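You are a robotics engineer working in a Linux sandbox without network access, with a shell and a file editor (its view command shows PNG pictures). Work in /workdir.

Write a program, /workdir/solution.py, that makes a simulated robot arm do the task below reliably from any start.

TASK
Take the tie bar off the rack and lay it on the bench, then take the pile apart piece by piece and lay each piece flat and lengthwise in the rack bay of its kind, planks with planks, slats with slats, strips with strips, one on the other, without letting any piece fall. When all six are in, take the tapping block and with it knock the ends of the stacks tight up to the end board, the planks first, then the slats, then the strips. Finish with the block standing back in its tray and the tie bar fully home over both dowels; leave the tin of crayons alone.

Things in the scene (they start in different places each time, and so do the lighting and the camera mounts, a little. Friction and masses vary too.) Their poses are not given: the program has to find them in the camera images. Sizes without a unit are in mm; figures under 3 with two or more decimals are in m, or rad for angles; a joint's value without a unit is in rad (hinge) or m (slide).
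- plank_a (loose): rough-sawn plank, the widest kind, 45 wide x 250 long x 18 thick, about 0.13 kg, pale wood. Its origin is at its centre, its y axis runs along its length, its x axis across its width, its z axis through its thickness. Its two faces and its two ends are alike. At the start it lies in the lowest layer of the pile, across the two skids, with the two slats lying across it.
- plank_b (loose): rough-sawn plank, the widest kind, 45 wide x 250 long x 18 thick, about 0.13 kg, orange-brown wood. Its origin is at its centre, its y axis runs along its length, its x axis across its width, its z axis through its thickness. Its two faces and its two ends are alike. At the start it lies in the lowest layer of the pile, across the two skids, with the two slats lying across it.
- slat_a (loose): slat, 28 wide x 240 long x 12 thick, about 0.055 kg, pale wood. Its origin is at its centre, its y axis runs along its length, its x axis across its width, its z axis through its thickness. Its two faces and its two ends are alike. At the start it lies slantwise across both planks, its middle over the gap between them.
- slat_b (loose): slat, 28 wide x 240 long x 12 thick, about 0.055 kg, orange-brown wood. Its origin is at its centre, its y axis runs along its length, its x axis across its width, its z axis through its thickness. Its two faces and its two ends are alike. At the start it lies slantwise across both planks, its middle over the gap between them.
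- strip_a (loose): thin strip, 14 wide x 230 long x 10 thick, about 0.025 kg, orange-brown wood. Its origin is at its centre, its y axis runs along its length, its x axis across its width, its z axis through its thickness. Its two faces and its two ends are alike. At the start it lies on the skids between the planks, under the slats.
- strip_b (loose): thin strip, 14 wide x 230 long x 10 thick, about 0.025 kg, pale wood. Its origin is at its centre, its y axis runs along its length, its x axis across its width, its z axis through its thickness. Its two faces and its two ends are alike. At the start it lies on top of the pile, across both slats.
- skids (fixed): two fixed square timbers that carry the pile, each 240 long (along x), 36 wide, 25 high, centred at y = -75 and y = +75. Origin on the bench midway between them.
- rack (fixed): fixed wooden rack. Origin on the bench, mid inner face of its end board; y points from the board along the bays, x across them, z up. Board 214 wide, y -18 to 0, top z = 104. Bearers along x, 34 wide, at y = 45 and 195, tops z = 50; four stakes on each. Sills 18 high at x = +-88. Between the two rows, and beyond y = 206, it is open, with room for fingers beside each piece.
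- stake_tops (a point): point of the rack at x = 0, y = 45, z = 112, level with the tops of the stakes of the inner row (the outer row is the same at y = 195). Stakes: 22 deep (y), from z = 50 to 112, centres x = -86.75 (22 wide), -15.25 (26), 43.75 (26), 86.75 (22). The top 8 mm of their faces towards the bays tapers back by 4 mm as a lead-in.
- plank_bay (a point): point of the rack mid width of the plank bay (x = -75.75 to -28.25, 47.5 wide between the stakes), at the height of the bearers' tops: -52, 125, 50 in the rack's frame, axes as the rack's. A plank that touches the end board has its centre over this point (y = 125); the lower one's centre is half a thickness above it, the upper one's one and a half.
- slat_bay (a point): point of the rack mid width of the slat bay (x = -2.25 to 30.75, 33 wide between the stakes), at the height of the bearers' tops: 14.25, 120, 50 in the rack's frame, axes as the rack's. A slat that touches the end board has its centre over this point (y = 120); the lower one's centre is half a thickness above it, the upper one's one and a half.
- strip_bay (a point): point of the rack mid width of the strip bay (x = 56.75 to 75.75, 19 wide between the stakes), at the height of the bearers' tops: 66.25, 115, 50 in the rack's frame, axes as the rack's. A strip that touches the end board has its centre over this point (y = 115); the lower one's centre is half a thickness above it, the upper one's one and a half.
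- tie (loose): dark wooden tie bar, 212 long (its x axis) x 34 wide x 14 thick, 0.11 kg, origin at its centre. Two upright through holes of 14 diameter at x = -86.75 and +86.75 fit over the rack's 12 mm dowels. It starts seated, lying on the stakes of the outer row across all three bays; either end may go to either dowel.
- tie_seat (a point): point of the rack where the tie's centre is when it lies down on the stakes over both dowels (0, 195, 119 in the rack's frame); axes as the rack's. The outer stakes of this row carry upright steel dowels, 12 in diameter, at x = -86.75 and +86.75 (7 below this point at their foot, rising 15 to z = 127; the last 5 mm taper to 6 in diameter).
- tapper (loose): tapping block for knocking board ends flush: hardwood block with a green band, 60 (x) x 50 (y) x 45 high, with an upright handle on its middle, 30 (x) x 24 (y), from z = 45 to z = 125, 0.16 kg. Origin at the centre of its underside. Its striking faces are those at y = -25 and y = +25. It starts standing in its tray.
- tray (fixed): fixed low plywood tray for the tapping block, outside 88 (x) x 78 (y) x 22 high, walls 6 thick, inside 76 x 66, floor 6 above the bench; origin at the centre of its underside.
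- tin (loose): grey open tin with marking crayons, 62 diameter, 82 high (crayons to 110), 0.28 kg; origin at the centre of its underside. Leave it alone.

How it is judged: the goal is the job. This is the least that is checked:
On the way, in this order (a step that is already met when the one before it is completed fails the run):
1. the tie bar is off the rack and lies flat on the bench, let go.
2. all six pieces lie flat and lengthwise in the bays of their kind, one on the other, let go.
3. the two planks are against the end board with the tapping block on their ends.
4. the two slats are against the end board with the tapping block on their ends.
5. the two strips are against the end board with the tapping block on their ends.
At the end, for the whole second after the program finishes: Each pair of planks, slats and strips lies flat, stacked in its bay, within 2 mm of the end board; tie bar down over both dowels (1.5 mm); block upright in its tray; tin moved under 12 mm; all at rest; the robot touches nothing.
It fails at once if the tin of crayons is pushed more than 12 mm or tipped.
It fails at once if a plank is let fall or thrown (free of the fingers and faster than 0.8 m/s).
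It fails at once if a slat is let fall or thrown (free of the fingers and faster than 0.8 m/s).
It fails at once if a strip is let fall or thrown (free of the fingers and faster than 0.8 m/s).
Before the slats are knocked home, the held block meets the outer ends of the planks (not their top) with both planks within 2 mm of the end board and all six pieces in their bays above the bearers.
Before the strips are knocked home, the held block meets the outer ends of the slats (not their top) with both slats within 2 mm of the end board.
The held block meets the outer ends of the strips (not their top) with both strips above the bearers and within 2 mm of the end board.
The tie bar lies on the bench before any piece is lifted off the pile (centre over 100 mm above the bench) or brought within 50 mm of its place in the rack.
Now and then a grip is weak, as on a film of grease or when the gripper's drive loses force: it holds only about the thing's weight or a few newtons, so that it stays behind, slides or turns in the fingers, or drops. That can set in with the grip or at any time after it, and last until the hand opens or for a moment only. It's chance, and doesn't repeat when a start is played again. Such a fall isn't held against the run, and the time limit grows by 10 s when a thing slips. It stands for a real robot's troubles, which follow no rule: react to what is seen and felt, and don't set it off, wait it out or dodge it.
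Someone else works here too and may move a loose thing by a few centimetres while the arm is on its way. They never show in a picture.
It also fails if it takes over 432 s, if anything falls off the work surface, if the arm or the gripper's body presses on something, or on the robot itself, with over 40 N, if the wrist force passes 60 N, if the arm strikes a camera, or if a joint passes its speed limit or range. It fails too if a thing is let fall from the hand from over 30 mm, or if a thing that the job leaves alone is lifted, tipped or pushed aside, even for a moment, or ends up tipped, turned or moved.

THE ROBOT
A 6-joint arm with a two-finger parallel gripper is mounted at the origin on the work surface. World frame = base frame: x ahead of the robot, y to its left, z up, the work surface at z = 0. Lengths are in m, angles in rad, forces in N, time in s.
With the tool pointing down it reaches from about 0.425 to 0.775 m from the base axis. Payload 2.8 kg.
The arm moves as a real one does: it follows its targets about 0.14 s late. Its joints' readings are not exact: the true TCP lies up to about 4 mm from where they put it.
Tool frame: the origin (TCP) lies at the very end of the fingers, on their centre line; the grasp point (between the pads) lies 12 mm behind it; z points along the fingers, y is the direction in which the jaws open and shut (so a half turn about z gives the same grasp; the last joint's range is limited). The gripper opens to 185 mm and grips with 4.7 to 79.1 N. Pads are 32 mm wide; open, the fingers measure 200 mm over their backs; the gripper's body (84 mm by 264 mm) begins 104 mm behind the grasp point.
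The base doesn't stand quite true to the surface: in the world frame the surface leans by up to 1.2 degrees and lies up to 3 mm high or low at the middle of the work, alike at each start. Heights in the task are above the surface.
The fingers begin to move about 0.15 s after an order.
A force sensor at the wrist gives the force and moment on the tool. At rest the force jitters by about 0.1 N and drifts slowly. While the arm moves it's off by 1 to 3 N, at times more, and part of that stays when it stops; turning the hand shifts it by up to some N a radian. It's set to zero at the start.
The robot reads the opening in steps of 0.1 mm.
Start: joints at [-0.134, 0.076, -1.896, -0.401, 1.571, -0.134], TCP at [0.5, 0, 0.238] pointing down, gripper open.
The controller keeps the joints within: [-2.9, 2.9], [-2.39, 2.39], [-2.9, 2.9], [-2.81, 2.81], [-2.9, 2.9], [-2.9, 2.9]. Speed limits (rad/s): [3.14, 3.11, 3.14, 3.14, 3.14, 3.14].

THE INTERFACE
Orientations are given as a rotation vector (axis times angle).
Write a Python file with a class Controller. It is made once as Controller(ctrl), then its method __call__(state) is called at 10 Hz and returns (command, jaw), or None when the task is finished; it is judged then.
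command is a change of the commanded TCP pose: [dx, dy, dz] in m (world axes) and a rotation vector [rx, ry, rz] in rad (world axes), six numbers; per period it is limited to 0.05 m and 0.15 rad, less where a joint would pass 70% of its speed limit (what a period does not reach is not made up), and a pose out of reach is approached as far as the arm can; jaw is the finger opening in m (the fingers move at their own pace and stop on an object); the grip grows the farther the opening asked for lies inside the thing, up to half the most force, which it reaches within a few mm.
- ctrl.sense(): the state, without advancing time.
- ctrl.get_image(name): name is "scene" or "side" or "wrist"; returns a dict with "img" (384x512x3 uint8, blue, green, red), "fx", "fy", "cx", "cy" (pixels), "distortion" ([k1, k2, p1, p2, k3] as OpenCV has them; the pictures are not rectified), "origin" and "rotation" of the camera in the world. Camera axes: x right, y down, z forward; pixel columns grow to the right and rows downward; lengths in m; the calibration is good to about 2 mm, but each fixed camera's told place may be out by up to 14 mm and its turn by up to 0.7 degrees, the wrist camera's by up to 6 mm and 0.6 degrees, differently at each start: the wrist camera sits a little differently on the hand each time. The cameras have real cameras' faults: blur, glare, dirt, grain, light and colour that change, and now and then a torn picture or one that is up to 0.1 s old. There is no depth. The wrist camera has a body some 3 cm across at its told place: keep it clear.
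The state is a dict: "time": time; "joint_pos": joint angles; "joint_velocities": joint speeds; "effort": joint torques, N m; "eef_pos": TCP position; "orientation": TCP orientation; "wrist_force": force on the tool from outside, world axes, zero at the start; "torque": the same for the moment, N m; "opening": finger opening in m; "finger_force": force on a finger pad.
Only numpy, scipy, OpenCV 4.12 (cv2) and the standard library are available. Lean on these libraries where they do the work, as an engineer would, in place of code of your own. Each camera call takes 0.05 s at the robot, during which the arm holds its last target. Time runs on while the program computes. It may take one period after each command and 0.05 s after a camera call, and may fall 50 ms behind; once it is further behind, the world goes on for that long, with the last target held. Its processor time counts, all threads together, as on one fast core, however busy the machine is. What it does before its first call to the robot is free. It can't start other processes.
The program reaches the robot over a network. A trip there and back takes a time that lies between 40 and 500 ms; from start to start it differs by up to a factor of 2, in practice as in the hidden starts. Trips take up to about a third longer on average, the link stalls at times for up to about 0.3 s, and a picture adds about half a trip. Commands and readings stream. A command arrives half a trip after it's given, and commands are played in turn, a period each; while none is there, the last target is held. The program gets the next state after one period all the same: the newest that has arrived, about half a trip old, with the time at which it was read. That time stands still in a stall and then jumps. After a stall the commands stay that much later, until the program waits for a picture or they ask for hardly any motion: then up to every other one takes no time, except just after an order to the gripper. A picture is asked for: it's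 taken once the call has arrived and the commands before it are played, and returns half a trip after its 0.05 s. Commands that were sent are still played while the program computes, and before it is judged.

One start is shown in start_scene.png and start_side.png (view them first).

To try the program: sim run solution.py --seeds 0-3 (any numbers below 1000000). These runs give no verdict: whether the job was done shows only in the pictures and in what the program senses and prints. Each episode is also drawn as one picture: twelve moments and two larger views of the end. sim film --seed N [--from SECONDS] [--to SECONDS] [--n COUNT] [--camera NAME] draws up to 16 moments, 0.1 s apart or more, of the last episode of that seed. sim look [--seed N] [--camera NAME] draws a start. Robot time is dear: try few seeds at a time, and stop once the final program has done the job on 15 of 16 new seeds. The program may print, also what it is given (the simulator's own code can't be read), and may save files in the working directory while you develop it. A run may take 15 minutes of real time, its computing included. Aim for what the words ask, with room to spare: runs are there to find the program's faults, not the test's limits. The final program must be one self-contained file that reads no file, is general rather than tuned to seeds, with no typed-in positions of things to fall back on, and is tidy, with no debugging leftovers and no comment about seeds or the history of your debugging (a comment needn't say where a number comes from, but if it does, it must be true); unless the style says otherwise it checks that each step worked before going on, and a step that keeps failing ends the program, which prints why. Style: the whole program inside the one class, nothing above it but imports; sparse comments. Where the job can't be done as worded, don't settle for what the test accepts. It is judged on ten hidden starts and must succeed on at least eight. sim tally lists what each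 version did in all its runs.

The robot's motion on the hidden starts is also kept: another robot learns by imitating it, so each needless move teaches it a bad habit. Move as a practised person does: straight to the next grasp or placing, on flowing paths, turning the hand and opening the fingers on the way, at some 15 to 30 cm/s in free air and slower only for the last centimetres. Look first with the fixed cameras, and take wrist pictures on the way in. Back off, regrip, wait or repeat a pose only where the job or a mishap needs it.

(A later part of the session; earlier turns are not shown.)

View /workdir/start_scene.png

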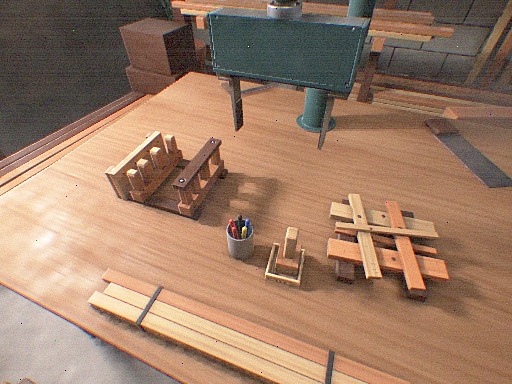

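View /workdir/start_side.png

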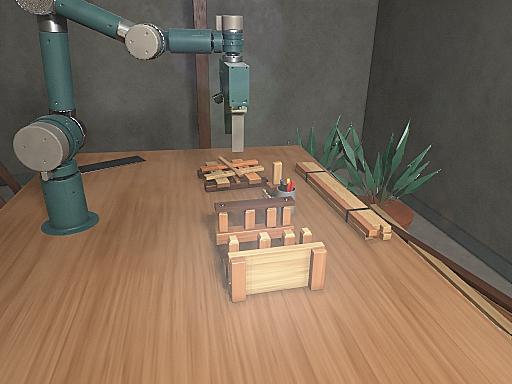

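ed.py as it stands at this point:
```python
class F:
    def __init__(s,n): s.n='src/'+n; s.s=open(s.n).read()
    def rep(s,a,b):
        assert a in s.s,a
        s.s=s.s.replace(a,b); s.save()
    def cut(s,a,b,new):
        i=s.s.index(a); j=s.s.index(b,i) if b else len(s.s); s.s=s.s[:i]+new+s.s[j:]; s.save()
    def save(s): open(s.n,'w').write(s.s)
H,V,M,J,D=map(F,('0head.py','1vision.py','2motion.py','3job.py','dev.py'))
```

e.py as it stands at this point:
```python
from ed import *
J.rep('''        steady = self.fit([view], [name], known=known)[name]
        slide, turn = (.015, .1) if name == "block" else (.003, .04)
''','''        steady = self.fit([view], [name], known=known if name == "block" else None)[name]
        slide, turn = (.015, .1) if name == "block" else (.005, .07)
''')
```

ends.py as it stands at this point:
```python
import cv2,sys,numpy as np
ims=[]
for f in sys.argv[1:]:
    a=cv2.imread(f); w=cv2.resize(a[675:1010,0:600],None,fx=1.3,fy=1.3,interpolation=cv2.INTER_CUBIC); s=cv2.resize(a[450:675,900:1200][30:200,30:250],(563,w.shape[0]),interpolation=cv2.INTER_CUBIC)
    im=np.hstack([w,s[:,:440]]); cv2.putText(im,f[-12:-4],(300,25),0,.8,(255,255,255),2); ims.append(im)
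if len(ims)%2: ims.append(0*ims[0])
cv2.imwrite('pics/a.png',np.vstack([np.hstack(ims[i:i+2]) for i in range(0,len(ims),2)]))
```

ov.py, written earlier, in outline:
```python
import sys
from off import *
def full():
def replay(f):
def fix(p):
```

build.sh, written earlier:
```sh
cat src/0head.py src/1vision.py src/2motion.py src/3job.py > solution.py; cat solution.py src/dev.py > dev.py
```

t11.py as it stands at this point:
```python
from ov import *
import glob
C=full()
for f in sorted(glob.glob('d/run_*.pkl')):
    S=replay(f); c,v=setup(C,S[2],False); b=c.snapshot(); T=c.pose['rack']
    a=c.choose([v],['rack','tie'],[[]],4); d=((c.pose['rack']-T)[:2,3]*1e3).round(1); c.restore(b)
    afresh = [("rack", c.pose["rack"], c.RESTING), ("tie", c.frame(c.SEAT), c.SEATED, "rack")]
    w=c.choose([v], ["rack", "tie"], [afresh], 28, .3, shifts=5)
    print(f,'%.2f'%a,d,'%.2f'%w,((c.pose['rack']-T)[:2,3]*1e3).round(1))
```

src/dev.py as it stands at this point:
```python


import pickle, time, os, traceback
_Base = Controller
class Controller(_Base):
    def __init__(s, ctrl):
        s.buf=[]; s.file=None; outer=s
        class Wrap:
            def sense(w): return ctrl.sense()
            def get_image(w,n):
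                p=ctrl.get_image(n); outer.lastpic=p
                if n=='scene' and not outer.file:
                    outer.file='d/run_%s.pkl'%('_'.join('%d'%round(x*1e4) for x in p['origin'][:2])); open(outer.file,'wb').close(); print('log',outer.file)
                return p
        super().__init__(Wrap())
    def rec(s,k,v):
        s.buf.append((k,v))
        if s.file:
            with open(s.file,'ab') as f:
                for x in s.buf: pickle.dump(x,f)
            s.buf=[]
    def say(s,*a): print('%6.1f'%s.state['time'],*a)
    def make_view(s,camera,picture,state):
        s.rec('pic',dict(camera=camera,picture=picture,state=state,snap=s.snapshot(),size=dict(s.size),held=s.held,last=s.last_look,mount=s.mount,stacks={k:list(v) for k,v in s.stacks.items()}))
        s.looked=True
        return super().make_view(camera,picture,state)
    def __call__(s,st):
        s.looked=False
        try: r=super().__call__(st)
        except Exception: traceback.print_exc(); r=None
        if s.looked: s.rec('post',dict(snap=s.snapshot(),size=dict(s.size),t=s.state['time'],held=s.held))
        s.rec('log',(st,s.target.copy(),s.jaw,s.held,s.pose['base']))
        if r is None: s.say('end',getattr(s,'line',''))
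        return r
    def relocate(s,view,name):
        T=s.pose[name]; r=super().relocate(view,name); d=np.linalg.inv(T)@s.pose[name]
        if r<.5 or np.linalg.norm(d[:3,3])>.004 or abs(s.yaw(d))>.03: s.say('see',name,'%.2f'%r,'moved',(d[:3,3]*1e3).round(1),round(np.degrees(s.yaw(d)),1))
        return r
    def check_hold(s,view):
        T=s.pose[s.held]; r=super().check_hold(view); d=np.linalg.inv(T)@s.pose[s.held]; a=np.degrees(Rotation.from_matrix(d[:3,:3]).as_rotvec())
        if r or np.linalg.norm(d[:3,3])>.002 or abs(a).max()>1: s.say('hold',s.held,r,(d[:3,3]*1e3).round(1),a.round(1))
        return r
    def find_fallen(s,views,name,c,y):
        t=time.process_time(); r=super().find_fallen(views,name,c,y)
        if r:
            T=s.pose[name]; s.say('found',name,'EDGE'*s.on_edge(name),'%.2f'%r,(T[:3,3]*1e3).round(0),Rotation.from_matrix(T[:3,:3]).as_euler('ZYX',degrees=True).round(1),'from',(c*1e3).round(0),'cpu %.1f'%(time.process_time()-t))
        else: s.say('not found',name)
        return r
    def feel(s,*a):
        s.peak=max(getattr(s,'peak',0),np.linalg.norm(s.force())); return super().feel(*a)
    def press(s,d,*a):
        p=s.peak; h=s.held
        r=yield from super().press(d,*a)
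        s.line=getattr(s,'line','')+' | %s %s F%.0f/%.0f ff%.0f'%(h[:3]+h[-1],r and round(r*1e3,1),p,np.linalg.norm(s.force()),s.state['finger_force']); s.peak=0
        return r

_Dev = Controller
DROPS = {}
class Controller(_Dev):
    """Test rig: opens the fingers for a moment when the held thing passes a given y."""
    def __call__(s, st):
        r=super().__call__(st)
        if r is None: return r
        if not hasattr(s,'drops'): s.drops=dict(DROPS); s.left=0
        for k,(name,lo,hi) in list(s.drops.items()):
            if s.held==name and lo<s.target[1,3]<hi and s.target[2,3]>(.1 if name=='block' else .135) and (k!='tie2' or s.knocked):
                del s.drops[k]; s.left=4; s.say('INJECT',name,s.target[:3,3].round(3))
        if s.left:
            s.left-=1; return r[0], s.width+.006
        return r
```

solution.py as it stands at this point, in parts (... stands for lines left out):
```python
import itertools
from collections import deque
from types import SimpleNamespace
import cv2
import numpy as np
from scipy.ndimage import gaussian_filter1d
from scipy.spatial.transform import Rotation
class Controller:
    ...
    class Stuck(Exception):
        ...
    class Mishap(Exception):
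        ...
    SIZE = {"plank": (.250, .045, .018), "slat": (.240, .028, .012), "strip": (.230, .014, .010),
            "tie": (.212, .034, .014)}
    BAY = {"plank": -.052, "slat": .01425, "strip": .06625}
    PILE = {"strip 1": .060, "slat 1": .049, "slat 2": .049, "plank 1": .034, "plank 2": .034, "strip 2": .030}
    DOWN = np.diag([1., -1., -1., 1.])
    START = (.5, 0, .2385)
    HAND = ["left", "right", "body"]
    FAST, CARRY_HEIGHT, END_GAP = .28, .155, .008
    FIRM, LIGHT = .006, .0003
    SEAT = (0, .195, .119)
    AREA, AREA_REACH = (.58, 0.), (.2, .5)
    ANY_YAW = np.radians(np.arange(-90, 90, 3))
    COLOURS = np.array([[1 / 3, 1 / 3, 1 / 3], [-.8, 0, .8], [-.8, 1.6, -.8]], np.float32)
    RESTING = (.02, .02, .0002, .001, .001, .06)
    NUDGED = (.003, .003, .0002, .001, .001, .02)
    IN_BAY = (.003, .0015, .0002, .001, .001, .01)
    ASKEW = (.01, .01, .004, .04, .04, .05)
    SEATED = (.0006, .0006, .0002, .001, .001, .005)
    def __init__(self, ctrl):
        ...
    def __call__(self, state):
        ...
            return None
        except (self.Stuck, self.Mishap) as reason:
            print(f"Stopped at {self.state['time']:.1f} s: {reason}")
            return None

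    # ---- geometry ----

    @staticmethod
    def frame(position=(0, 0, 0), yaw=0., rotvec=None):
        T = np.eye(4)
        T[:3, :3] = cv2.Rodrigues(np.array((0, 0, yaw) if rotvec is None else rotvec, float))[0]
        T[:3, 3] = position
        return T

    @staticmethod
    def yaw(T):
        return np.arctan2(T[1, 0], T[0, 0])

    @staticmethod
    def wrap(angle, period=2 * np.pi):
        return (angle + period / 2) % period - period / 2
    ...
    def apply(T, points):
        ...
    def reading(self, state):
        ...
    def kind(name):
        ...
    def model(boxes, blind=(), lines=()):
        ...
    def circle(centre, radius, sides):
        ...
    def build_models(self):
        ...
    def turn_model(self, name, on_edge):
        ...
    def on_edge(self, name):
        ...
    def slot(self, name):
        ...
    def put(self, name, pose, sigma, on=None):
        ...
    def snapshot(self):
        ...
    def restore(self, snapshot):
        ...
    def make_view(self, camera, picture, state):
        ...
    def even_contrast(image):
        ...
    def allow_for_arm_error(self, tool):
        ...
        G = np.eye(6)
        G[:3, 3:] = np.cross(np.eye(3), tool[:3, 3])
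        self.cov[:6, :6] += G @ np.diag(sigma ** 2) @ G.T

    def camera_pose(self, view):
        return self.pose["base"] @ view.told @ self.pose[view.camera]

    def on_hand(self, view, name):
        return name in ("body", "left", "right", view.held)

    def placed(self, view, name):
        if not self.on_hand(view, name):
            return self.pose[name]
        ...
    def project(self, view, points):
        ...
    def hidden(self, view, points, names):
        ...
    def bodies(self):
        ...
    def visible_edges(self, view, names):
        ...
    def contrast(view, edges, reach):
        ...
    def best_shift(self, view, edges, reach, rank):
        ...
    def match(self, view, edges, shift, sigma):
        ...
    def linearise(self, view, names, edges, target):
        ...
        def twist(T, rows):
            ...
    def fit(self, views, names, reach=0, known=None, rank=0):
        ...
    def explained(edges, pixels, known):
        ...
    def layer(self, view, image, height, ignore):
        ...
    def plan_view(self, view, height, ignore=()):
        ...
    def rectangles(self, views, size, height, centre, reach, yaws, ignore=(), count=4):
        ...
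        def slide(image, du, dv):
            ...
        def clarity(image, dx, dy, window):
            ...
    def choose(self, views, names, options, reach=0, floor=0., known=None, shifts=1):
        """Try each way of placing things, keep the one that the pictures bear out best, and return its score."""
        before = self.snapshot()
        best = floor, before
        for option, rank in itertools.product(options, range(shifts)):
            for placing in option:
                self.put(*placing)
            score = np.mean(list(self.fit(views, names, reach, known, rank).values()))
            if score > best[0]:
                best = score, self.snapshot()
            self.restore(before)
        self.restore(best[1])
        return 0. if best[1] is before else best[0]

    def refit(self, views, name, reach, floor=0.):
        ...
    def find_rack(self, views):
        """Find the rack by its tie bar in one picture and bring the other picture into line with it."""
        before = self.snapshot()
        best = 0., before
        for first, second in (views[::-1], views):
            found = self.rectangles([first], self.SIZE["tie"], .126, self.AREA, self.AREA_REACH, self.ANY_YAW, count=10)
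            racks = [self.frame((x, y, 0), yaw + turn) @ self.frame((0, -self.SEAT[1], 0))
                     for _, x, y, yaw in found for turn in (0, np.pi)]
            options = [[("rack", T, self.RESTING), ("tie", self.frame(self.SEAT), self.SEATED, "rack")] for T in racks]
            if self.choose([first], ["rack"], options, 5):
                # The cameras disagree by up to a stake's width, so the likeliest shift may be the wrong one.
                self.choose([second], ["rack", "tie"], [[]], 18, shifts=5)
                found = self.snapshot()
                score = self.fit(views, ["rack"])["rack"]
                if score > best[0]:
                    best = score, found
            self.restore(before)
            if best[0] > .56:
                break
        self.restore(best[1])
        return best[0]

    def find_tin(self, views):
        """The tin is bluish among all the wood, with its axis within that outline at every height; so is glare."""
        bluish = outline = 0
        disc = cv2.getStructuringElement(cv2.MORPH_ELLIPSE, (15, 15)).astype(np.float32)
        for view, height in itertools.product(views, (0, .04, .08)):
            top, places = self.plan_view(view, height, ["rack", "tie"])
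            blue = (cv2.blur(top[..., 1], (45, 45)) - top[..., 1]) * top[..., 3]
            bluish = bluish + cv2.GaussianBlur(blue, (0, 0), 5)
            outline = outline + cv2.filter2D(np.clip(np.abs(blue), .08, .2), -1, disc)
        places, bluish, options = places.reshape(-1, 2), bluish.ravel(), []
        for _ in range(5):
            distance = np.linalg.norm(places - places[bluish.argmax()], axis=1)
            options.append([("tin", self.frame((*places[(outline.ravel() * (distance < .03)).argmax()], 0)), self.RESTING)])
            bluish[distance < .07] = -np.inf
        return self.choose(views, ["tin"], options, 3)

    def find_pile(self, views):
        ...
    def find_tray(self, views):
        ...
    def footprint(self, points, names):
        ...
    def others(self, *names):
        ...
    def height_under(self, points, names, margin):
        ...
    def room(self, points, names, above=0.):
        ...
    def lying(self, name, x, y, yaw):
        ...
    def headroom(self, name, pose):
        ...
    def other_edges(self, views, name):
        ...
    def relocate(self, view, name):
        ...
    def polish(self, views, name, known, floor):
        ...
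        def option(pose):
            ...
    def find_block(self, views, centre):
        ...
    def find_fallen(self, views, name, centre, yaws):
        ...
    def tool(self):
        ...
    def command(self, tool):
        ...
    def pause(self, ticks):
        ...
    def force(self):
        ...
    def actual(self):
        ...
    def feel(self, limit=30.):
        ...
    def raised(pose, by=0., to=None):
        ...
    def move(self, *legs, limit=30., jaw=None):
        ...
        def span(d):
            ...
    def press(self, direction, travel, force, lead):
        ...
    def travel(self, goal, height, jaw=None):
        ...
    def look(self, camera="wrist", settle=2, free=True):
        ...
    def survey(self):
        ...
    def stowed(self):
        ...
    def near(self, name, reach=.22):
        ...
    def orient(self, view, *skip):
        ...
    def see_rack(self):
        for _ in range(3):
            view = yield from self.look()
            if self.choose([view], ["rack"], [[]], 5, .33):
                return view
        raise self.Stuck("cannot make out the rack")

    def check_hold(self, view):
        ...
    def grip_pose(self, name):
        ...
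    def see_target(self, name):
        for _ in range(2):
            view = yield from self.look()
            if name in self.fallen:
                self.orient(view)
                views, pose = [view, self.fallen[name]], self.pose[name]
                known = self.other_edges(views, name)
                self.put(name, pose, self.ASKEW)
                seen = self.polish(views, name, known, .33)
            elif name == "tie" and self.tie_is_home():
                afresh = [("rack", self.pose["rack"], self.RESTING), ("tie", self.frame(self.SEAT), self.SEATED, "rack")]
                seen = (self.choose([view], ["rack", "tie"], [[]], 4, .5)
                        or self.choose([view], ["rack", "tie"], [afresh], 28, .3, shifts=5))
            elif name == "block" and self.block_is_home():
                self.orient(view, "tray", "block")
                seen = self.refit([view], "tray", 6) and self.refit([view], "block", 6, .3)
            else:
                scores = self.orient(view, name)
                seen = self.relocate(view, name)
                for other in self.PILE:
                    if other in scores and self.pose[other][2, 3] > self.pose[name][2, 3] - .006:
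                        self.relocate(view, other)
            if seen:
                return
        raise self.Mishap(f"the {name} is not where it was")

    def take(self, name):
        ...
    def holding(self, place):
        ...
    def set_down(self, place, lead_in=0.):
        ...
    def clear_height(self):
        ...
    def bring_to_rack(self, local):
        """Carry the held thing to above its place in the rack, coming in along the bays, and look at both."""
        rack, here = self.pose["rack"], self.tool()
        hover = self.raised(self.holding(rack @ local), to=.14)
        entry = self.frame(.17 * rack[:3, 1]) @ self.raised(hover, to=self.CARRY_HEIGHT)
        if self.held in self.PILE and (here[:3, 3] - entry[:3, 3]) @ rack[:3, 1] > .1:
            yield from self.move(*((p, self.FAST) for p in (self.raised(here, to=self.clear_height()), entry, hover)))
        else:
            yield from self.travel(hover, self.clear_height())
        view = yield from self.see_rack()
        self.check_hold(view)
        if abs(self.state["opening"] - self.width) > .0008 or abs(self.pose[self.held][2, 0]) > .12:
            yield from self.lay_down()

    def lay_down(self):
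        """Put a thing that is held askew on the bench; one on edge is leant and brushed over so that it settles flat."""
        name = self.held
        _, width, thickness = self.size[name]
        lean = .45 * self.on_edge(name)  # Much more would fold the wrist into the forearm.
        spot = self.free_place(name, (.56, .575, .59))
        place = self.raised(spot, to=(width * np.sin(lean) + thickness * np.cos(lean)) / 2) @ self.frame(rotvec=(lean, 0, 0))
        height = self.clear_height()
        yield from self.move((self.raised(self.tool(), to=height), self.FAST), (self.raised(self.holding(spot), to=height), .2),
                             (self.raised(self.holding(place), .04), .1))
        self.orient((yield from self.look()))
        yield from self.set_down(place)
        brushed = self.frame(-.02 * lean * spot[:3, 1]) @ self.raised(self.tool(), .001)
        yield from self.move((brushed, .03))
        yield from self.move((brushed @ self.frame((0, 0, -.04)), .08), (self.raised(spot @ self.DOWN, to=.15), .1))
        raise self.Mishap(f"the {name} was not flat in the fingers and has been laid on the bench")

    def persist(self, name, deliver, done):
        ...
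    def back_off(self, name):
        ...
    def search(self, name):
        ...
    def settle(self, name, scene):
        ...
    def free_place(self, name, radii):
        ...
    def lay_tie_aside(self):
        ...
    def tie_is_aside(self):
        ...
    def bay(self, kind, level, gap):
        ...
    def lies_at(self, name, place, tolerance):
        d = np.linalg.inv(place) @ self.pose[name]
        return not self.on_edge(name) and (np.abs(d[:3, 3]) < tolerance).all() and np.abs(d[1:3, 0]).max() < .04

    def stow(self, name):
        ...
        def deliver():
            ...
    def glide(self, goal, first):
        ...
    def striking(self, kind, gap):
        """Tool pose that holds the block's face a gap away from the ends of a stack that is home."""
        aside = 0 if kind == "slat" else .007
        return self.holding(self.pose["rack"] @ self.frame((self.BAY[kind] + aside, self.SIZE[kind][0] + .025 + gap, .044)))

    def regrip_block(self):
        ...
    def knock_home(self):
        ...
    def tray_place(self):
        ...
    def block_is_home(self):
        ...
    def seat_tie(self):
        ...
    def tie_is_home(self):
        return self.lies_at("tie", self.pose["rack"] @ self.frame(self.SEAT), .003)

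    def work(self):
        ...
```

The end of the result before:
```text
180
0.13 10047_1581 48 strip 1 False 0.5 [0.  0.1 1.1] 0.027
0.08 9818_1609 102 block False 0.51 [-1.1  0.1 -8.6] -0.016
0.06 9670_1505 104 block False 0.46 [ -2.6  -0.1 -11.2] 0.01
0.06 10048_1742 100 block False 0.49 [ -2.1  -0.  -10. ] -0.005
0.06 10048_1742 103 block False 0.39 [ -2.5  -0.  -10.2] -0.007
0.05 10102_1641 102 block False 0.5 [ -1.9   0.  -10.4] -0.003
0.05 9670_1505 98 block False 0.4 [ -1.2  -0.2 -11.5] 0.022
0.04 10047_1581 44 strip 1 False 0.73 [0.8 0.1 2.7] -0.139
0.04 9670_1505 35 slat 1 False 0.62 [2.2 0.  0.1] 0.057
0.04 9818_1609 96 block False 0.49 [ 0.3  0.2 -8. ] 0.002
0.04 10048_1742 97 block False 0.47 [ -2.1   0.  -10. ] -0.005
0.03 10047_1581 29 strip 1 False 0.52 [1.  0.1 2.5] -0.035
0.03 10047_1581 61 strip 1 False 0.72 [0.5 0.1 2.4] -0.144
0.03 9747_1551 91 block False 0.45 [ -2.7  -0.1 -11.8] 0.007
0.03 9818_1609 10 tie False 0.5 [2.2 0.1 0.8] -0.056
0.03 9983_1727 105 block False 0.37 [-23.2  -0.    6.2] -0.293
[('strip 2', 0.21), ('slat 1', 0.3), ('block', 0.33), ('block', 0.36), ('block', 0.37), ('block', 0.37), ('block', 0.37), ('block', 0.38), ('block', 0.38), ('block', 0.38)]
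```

```bash
cd /workdir && cat > e.py <<'E'
from ed import *
V.rep('''        before = self.snapshot()
        best = 0., before
        for first, second in (views[::-1], views):''','''        (wrist, scene), before = views, self.snapshot()
        best = 0., before
        for first, second in ((scene, wrist), (wrist, scene)):''')
V.rep('''                found = self.snapshot()
                score = self.fit(views, ["rack"])["rack"]
                if score > best[0]:
                    best = score, found''','''                fitted = self.snapshot()
                score = self.fit(views, ["rack"])["rack"]
                if score > best[0]:
                    best = score, fitted''')
V.rep('''"""The tin is bluish among all the wood, with its axis within that outline at every height; so is glare."""''','''"""The tin is bluish among all the wood, at every height along its axis; its rims tell it from glare."""''')
E
python3 e.py; sh build.sh; awk 'length>122{print FILENAME":"FNR": "length": "$0}' src/[0-3]*.py; python3 - <<'E'
import ast,re
s=open('/workdir/solution.py').read(); t=ast.parse(s); print([type(n).__name__ for n in t.body], len(s.splitlines()))
c=t.body[-1]
for n in c.body:
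    names=[n.name] if isinstance(n,(ast.FunctionDef,ast.ClassDef)) else [x.id for x in ast.walk(n) if isinstance(x,ast.Name) and isinstance(x.ctx,ast.Store)]
    for k in names:
        if not re.search(r'self\.%s\b'%k,s): print('unused',k)
    if isinstance(n,ast.FunctionDef):
        st={x.id for x in ast.walk(n) if isinstance(x,ast.Name) and isinstance(x.ctx,ast.Store)}|{a.arg for a in n.args.args}
        ld={x.id for x in ast.walk(n) if isinstance(x,ast.Name) and isinstance(x.ctx,ast.Load)}
        if st-ld-{'_'}: print(n.name,st-ld)
at={}
for x in ast.walk(t):
    if isinstance(x,ast.Attribute) and isinstance(x.value,ast.Name) and x.value.id=='self': at.setdefault(x.attr,set()).add(type(x.ctx).__name__)
print([k for k,v in at.items() if 'Load' not in v])
E
grep -n "#" solution.py; cat build.sh
```

```text
src/1vision.py:143: 124:         return (image - cv2.resize(cv2.GaussianBlur(mean, (0, 0), 4), (512, 384))) / cv2.resize(unit, (512, 384))[..., None]
src/1vision.py:424: 124:             options.append([("tin", self.frame((*places[(outline.ravel() * (distance < .03)).argmax()], 0)), self.RESTING)])
src/1vision.py:501: 127:         return level @ self.frame((0, 0, heights[k]), rotvec=(0, -np.arctan(slopes[k]), 0)) @ self.frame((0, 0, thickness / 2))
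src/1vision.py:552: 129:                     poses = [T @ self.frame((x, 0, 0), rotvec=(roll, 0, 0)) for x in (-.008, 0, .008) for roll in (-.25, 0, .25)]
src/2motion.py:92: 127:         """Creep until a force is felt, at most `lead` ahead of the readings; returns the way gone, None if nothing is felt."""
src/3job.py:50: 123:             changes += [self.frame((0, 0, -.02), rotvec=(0, a, 0)) @ self.frame((0, 0, .02)) for a in (-.3, -.15, .15, .3)]
src/3job.py:78: 123:         T = T @ self.frame(rotvec=(np.clip(roll, -.2, .2) - roll, 0, 0))  # Any more, and the hand's body would be too low.
src/3job.py:147: 128:         legs = [(self.raised(goal, lead_in + .008), .15), (self.raised(goal, max(lead_in - .01, .01)), .045)] if lead_in else []
src/3job.py:148: 128:         yield from self.move(*legs, (self.raised(goal, .007), .08 if lead_in else .2), (self.raised(goal, .001), .04), limit=30)
src/3job.py:181: 125:         place = self.raised(spot, to=(width * np.sin(lean) + thickness * np.cos(lean)) / 2) @ self.frame(rotvec=(lean, 0, 0))
src/3job.py:183: 128:         yield from self.move((self.raised(self.tool(), to=height), self.FAST), (self.raised(self.holding(spot), to=height), .2),
src/3job.py:251: 133:                     or (self.find_block(views, last[:2, 3]) if name == "block" else self.find_fallen(views, name, last[:2, 3], yaws))
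src/3job.py:294: 129:         yield from self.move((self.raised(here, .005), .015), (self.raised(here, .016), .05), (self.raised(here, to=height), .2),
src/3job.py:295: 125:                              (self.raised(goal, to=height - .02), self.FAST), (self.raised(goal, .035), self.FAST), limit=35)
src/3job.py:343: 124:         return self.holding(self.pose["rack"] @ self.frame((self.BAY[kind] + aside, self.SIZE[kind][0] + .025 + gap, .044)))
src/3job.py:358: 145:             yield from self.glide(ready, (self.raised(here, to=ready[2, 3]) if low else self.frame(.015 * self.pose["rack"][:3, 1]) @ here, .12))
src/3job.py:415: 123:                 self.put("strip 2", self.pose["skids"] @ self.frame((0, 0, self.PILE["strip 2"]), np.pi / 2), self.RESTING)
['Import', 'ImportFrom', 'ImportFrom', 'Import', 'Import', 'ImportFrom', 'ImportFrom', 'ClassDef'] 1229
unused __init__
unused __call__
on_hand {'self'}
[]
56:        # The bench's lean as measured with the wrist camera is only a first guess for the filter.
84:    # ---- geometry ----
179:    # ---- the filter ----
290:        # The two edges of a face seen nearly edge-on blur into one.
388:    # ---- searching ----
483:                # The cameras disagree by up to a stake's width, so the likeliest shift may be the wrong one.
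678:    # ---- moving ----
812:    # ---- looking at the work ----
879:    # ---- taking and setting down ----
889:        T = T @ self.frame(rotvec=(np.clip(roll, -.2, .2) - roll, 0, 0))  # Any more, and the hand's body would be too low.
990:        lean = .45 * self.on_edge(name)  # Much more would fold the wrist into the forearm.
1082:    # ---- the steps of the job ----
1225:                # The lower strip comes into sight only now.
cat src/0head.py src/1vision.py src/2motion.py src/3job.py > solution.py; cat solution.py src/dev.py > dev.py
```

```bash
cd /workdir && cat > e.py <<'E'
from ed import *
V.rep('''        return (image - cv2.resize(cv2.GaussianBlur(mean, (0, 0), 4), (512, 384))) / cv2.resize(unit, (512, 384))[..., None]''',
'''        level = cv2.resize(cv2.GaussianBlur(mean, (0, 0), 4), (512, 384))
        return (image - level) / cv2.resize(unit, (512, 384))[..., None]''')
V.rep('''            options.append([("tin", self.frame((*places[(outline.ravel() * (distance < .03)).argmax()], 0)), self.RESTING)])''',
'''            axis = places[(outline.ravel() * (distance < .03)).argmax()]
            options.append([("tin", self.frame((*axis, 0)), self.RESTING)])''')
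V.rep('''        return level @ self.frame((0, 0, heights[k]), rotvec=(0, -np.arctan(slopes[k]), 0)) @ self.frame((0, 0, thickness / 2))''',
'''        underside = level @ self.frame((0, 0, heights[k]), rotvec=(0, -np.arctan(slopes[k]), 0))
        return underside @ self.frame((0, 0, thickness / 2))''')
V.rep('''rotvec=(roll, 0, 0)) for x in (-.008, 0, .008)''','''rotvec=(roll, 0, 0))
                             for x in (-.008, 0, .008)''')
V.rep('''    def on_hand(self, view, name):''','''    @staticmethod
    def on_hand(view, name):''')
M.rep('''"""Creep until a force is felt, at most `lead` ahead of the readings; returns the way gone, None if nothing is felt."""''','''"""Creep, at most `lead` ahead of the readings, until a force is felt; returns the way gone, or None."""''')
J.rep('''@ self.frame((0, 0, .02)) for a in''','''@ self.frame((0, 0, .02))
                        for a in''')
J.rep('''        T = T @ self.frame(rotvec=(np.clip(roll, -.2, .2) - roll, 0, 0))  # Any more, and the hand's body would be too low.''',
'''        T = T @ self.frame(rotvec=(np.clip(roll, -.2, .2) - roll, 0, 0))  # Keeps the hand's body high.''')
J.cut('''        legs = [(self.raised(goal, lead_in + .008)''','''        landed = ''','''        legs = [(lead_in + .008, .15), (max(lead_in - .01, .01), .045), (.007, .08)] if lead_in else [(.007, .2)]
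        yield from self.move(*((self.raised(goal, height), speed) for height, speed in (*legs, (.001, .04))))
''')
J.cut('''        place = self.raised(spot, to=(width''','''        self.orient((yield''','''        place = self.raised(spot, to=(width * np.sin(lean) + thickness * np.cos(lean)) / 2)
        place = place @ self.frame(rotvec=(lean, 0, 0))
        yield from self.move((self.raised(self.tool(), to=self.clear_height()), self.FAST),
                             (self.raised(self.holding(spot), to=self.clear_height()), .2),
                             (self.raised(self.holding(place), .04), .1))
''')
J.rep('''                    or (self.find_block(views, last[:2, 3]) if name == "block" else self.find_fallen(views, name, last[:2, 3], yaws))''',
'''                    or (self.find_block(views, last[:2, 3]) if name == "block" else
                        self.find_fallen(views, name, last[:2, 3], yaws))''')
J.cut('''        yield from self.move((self.raised(here, .005), .015)''','''        view = yield''','''        yield from self.move((self.raised(here, .005), .015), (self.raised(here, .016), .05),
                             (self.raised(here, to=height), .2), (self.raised(goal, to=height - .02), self.FAST),
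                             (self.raised(goal, .035), self.FAST), limit=35)
''')
J.rep('''        aside = 0 if kind == "slat" else .007
        return self.holding(self.pose["rack"] @ self.frame((self.BAY[kind] + aside, self.SIZE[kind][0] + .025 + gap, .044)))''',
'''        across = self.BAY[kind] + (0 if kind == "slat" else .007)
        return self.holding(self.pose["rack"] @ self.frame((across, self.SIZE[kind][0] + .025 + gap, .044)))''')
J.rep('''            yield from self.glide(ready, (self.raised(here, to=ready[2, 3]) if low else self.frame(.015 * self.pose["rack"][:3, 1]) @ here, .12))''',
'''            clear = self.raised(here, to=ready[2, 3]) if low else self.frame(.015 * self.pose["rack"][:3, 1]) @ here
            yield from self.glide(ready, (clear, .12))''')
J.rep('''                self.put("strip 2", self.pose["skids"] @ self.frame((0, 0, self.PILE["strip 2"]), np.pi / 2), self.RESTING)''',
'''                between = self.frame((0, 0, self.PILE["strip 2"]), np.pi / 2)
                self.put("strip 2", self.pose["skids"] @ between, self.RESTING)''')
E
python3 e.py; sh build.sh; md5sum solution.py; sim run solution.py --seeds 20-23 | cut -c1-300
```

```text
496dcb7c22f29824d1aa677107bb544f  solution.py
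seed 20: ran (127.15 s, 5.85 s of it while the program computed)
  peaks (forces smoothed over 0.04 s; joint_speed as a share of its limit): {'wrist_N': 17.39, 'joint_speed': 0.54}
  printed:
    29.2 s: the slat 1 slipped out of the fingers
    59.6 s: the plank 1 slipped out of the fingers
seed 21: ran (127.09 s, 5.03 s of it while the program computed)
  peaks (forces smoothed over 0.04 s; joint_speed as a share of its limit): {'wrist_N': 16.19, 'joint_speed': 0.52}
  printed:
    123.0 s: the tie bar is not down over the dowels
seed 22: ran (128.98 s, 6.04 s of it while the program computed)
  peaks (forces smoothed over 0.04 s; joint_speed as a share of its limit): {'wrist_N': 21.21, 'joint_speed': 0.52}
seed 23: ran (144.82 s, 5.25 s of it while the program computed)
  peaks (forces smoothed over 0.04 s; joint_speed as a share of its limit): {'wrist_N': 16.39, 'joint_speed': 0.51}
  printed:
    30.1 s: the strip 1 was not flat in the fingers and has been laid on the bench
seed 20 drawn, picture: /workdir/pics/film_68_20.png
seed 21 drawn, picture: /workdir/pics/film_68_21.png
seed 22 drawn, picture: /workdir/pics/film_68_22.png
seed 23 drawn, picture: /workdir/pics/film_68_23.png
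4 run
```

```bash
cd /workdir && python3 ends.py pics/film_68_2[0-3].png; sim film --seed 23 --from 17 --to 28 --n 12 --camera wrist
```

View /workdir/pics/a.png

```text
picture: /workdir/pics/part_1_23.png
```

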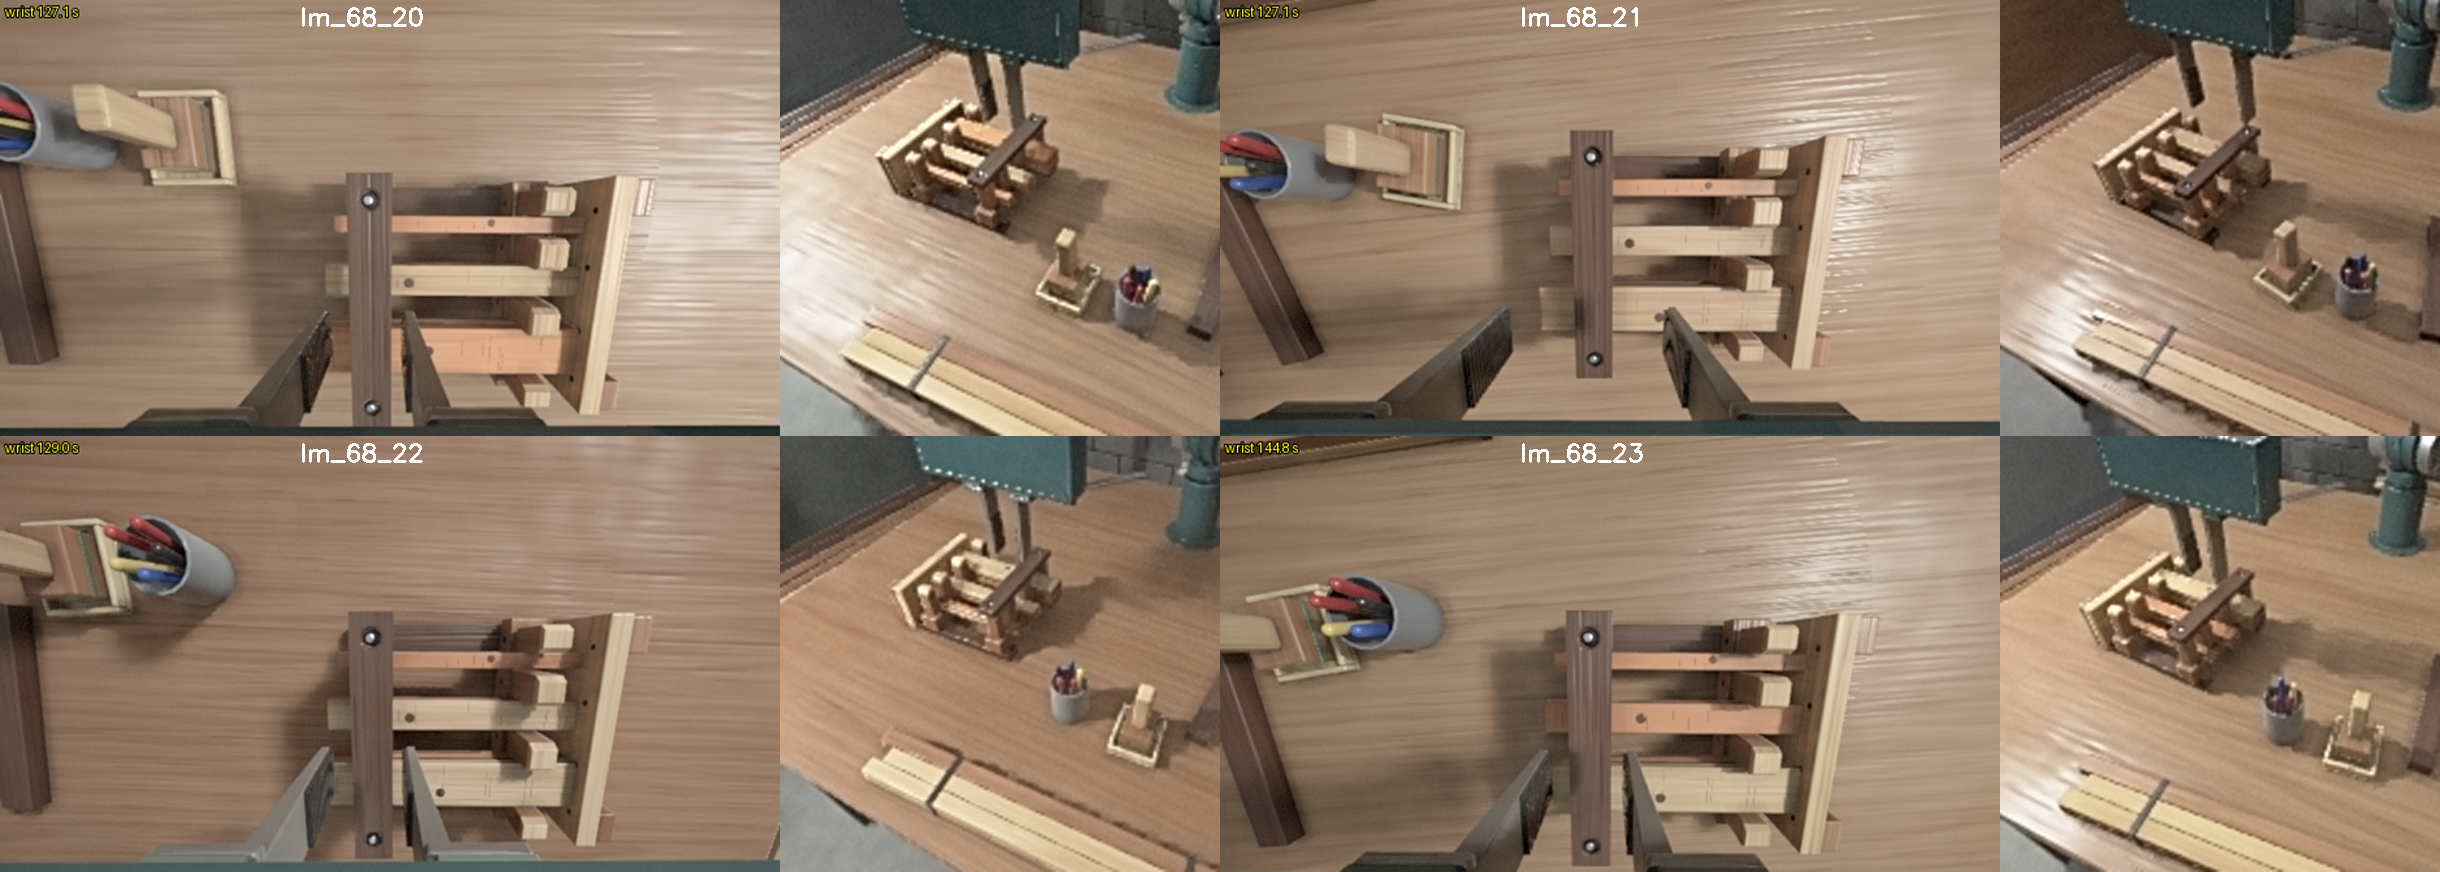

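View /workdir/pics/part_1_23.png

```bash
cd /workdir && cat > t17.py <<'E'
from ov import *
import glob
C=full()
for f in sorted(glob.glob('d/run_*.pkl')):
    S=replay(f)
    if len(S)<24 or S[-2]['held']!='tie': continue
    c,v=setup(C,S[-1],False); a=c.choose([v],['rack'],[[]],5,.33); seat=c.frame(c.SEAT)
    s=c.choose([v], ["tie"], [[("tie", seat, (.002, .002, .003, .01, .03, .02), "rack")]])
    print(f,'%.2f %.2f'%(a,s),show(np.linalg.inv(c.pose['rack']@seat)@c.pose['tie']))
E
python3 t17.py; python3 - <<'E'
import pickle,glob,numpy as np,collections
W=collections.defaultdict(list)
for f in glob.glob('/workdir/d/run_*.pkl'):
    import sys; sys.path.insert(0,'/workdir')
    from ov import replay
    for p in replay(f):
        if p['held']: W[p['held'][:5]].append(round(p['state']['opening']*1e3,1))
for k,v in W.items(): print(k,sorted(collections.Counter(v).items()))
E
```

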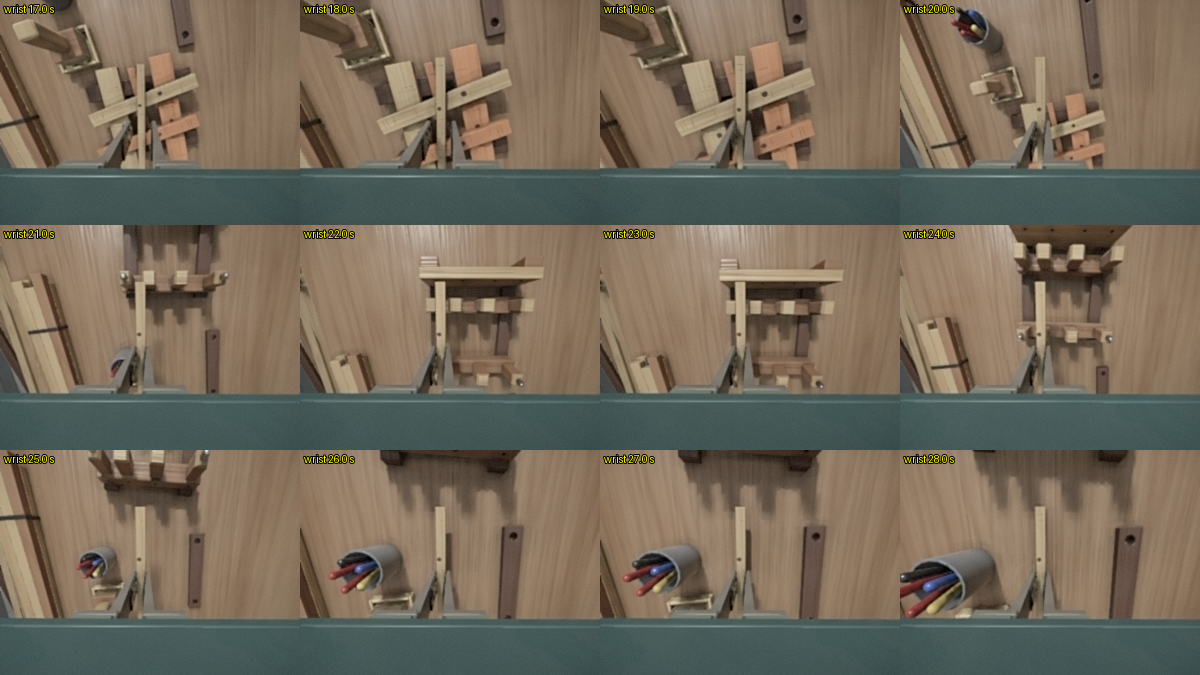

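```text
d/run_10048_1742.pkl 0.53 0.59 [ 0.37  0.5   0.41  0.03 -0.27 -0.55]
d/run_10064_1603.pkl 0.60 0.70 [ 0.24  0.76 -0.95 -0.02 -2.24 -0.14]
d/run_10102_1641.pkl 0.53 0.64 [ 1.59  0.77  0.65 -0.   -0.88 -0.07]
d/run_9627_1759.pkl 0.54 0.67 [ 1.22 -0.01 -0.32  0.03  0.05 -0.48]
d/run_9670_1505.pkl 0.58 0.52 [ 0.24 -0.67  1.18  0.02 -1.65  0.24]
d/run_9747_1551.pkl 0.59 0.60 [ 0.18  0.07 -1.49  0.01 -0.04 -0.68]
d/run_9818_1609.pkl 0.50 0.66 [ 0.49  0.77 -0.38  0.08  0.41 -0.04]
d/run_9837_1720.pkl 0.60 0.66 [ 0.22  0.27  3.33 -0.01  0.09  0.01]
d/run_9943_1380.pkl 0.55 0.50 [-0.27 -1.21  0.56 -0.01 -1.09  0.3 ]
d/run_9982_1816.pkl 0.60 0.63 [ 0.2   0.17  2.79  0.06  0.73 -0.37]
d/run_9983_1727.pkl 0.60 0.52 [ 0.04 -1.09 -0.29  0.   -0.33  0.35]
tie [(33.7, 24), (33.8, 1)]
strip [(8.0, 1), (13.3, 3), (13.4, 2), (13.5, 6), (13.6, 18), (13.9, 1)]
slat  [(22.0, 1), (27.7, 20), (27.8, 4), (27.9, 1), (28.0, 1)]
plank [(40.4, 1), (44.5, 1), (44.7, 3), (44.8, 21)]
block [(23.8, 54), (23.9, 17)]
```

```bash
cd /workdir && cat > e.py <<'E'
from ed import *
J.rep('''if abs(self.state["opening"] - self.width) > .0008 or''','''if self.state["opening"] > self.width + .0006 or''')
J.rep('''and np.abs(d[1:3, 0]).max() < .04''','''and (np.abs(d[1:3, 0]) < (.04, .06)).all()''')
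J.rep('''self.frame(self.SEAT), .003)''','''self.frame(self.SEAT), (.004, .004, .005))''')
D.rep('''        return r
    def find_fallen''','''        if s.state['opening']<s.width-.0006: s.say('opening',s.state['opening'])
        return r
    def tie_is_home(s):
        d=np.linalg.inv(s.pose['rack']@s.frame(s.SEAT))@s.pose['tie']
        if s.knocked and abs(d[2,3])<.03: s.say('tie',(d[:3,3]*1e3).round(1),d[1:3,0].round(3))
        return super().tie_is_home()
    def find_fallen''')
E
python3 e.py; sh build.sh; sim run dev.py --seeds 21,23 | cut -c1-500
```

```text
seed 21: ran (124.68 s, 5.03 s of it while the program computed)
  peaks (forces smoothed over 0.04 s; joint_speed as a share of its limit): {'wrist_N': 15.95, 'joint_speed': 0.52}
  printed:
    log d/run_9992_1693.pkl
     123.1 tie [0.1 0.6 3.5] [ 0.003 -0.004]
     123.1 end  | tiee 0.5 F16/9 ff10 | str1 0.2 F15/7 ff9 | sla1 -0.1 F7/4 ff10 | sla2 0.1 F8/4 ff10 | pla1 0.2 F8/9 ff11 | pla2 -0.1 F9/9 ff11 | str2 -0.2 F10/7 ff7 | blok -1.3 F8/7 ff39 | blok -0.9 F8/7 ff39 | blok -0.6 F10/8 ff39 | blok 0.5 F10/7 ff15 | tiee 0.8 F9/12 ff11
seed 23: ran (134.38 s, 5.39 s of it while the program computed)
  peaks (forces smoothed over 0.04 s; joint_speed as a share of its limit): {'wrist_N': 17.31, 'joint_speed': 0.51}
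  printed:
    log d/run_9918_1527.pkl
    32.1 s: the slat 1 slipped out of the fingers
      94.9 opening 0.013332
     132.8 tie [-0.3 -0.3  2.3] [0.003 0.02 ]
     132.8 end  | tiee 0.6 F18/8 ff10 | str1 0.6 F12/4 ff9 | sla1 -0.0 F8/8 ff10 | sla2 -0.1 F9/7 ff10 | pla1 -0.4 F9/8 ff11 | pla2 -0.6 F12/2 ff11 | str2 -2.1 F6/8 ff8 | blok -1.5 F8/7 ff40 | blok -1.2 F8/7 ff40 | blok -1.0 F9/7 ff40 | blok 0.8 F10/3 ff11 | tiee 0.3 F8/12 ff10
seed 21 drawn, picture: /workdir/pics/film_70_21.png
seed 23 drawn, picture: /workdir/pics/film_70_23.png
2 run
```

```bash
cd /workdir && cat > e.py <<'E'
from ed import *
J.rep("(.002, .002, .003, .01, .03, .02)","(.002, .002, .002, .01, .03, .02)")
E
python3 e.py; sh build.sh; md5sum solution.py; sim run solution.py --seeds 30-33 | cut -c1-300
```

```text
37b67456d9fb09b114c7e2b5b63d0a58  solution.py
seed 30: ran (115.75 s, 5.29 s of it while the program computed)
  peaks (forces smoothed over 0.04 s; joint_speed as a share of its limit): {'wrist_N': 13.92, 'joint_speed': 0.53}
seed 31: ran (127.42 s, 5.84 s of it while the program computed)
  peaks (forces smoothed over 0.04 s; joint_speed as a share of its limit): {'wrist_N': 13.45, 'joint_speed': 0.51}
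  printed:
    31.4 s: the slat 1 slipped out of the fingers
seed 32: ran (124.41 s, 5.38 s of it while the program computed)
  peaks (forces smoothed over 0.04 s; joint_speed as a share of its limit): {'wrist_N': 23.88, 'joint_speed': 0.53}
seed 33: ran (114.77 s, 6.32 s of it while the program computed)
  peaks (forces smoothed over 0.04 s; joint_speed as a share of its limit): {'wrist_N': 25.3, 'joint_speed': 0.51}
seed 30 drawn, picture: /workdir/pics/film_74_30.png
seed 31 drawn, picture: /workdir/pics/film_74_31.png
seed 32 drawn, picture: /workdir/pics/film_74_32.png
seed 33 drawn, picture: /workdir/pics/film_74_33.png
4 run
```

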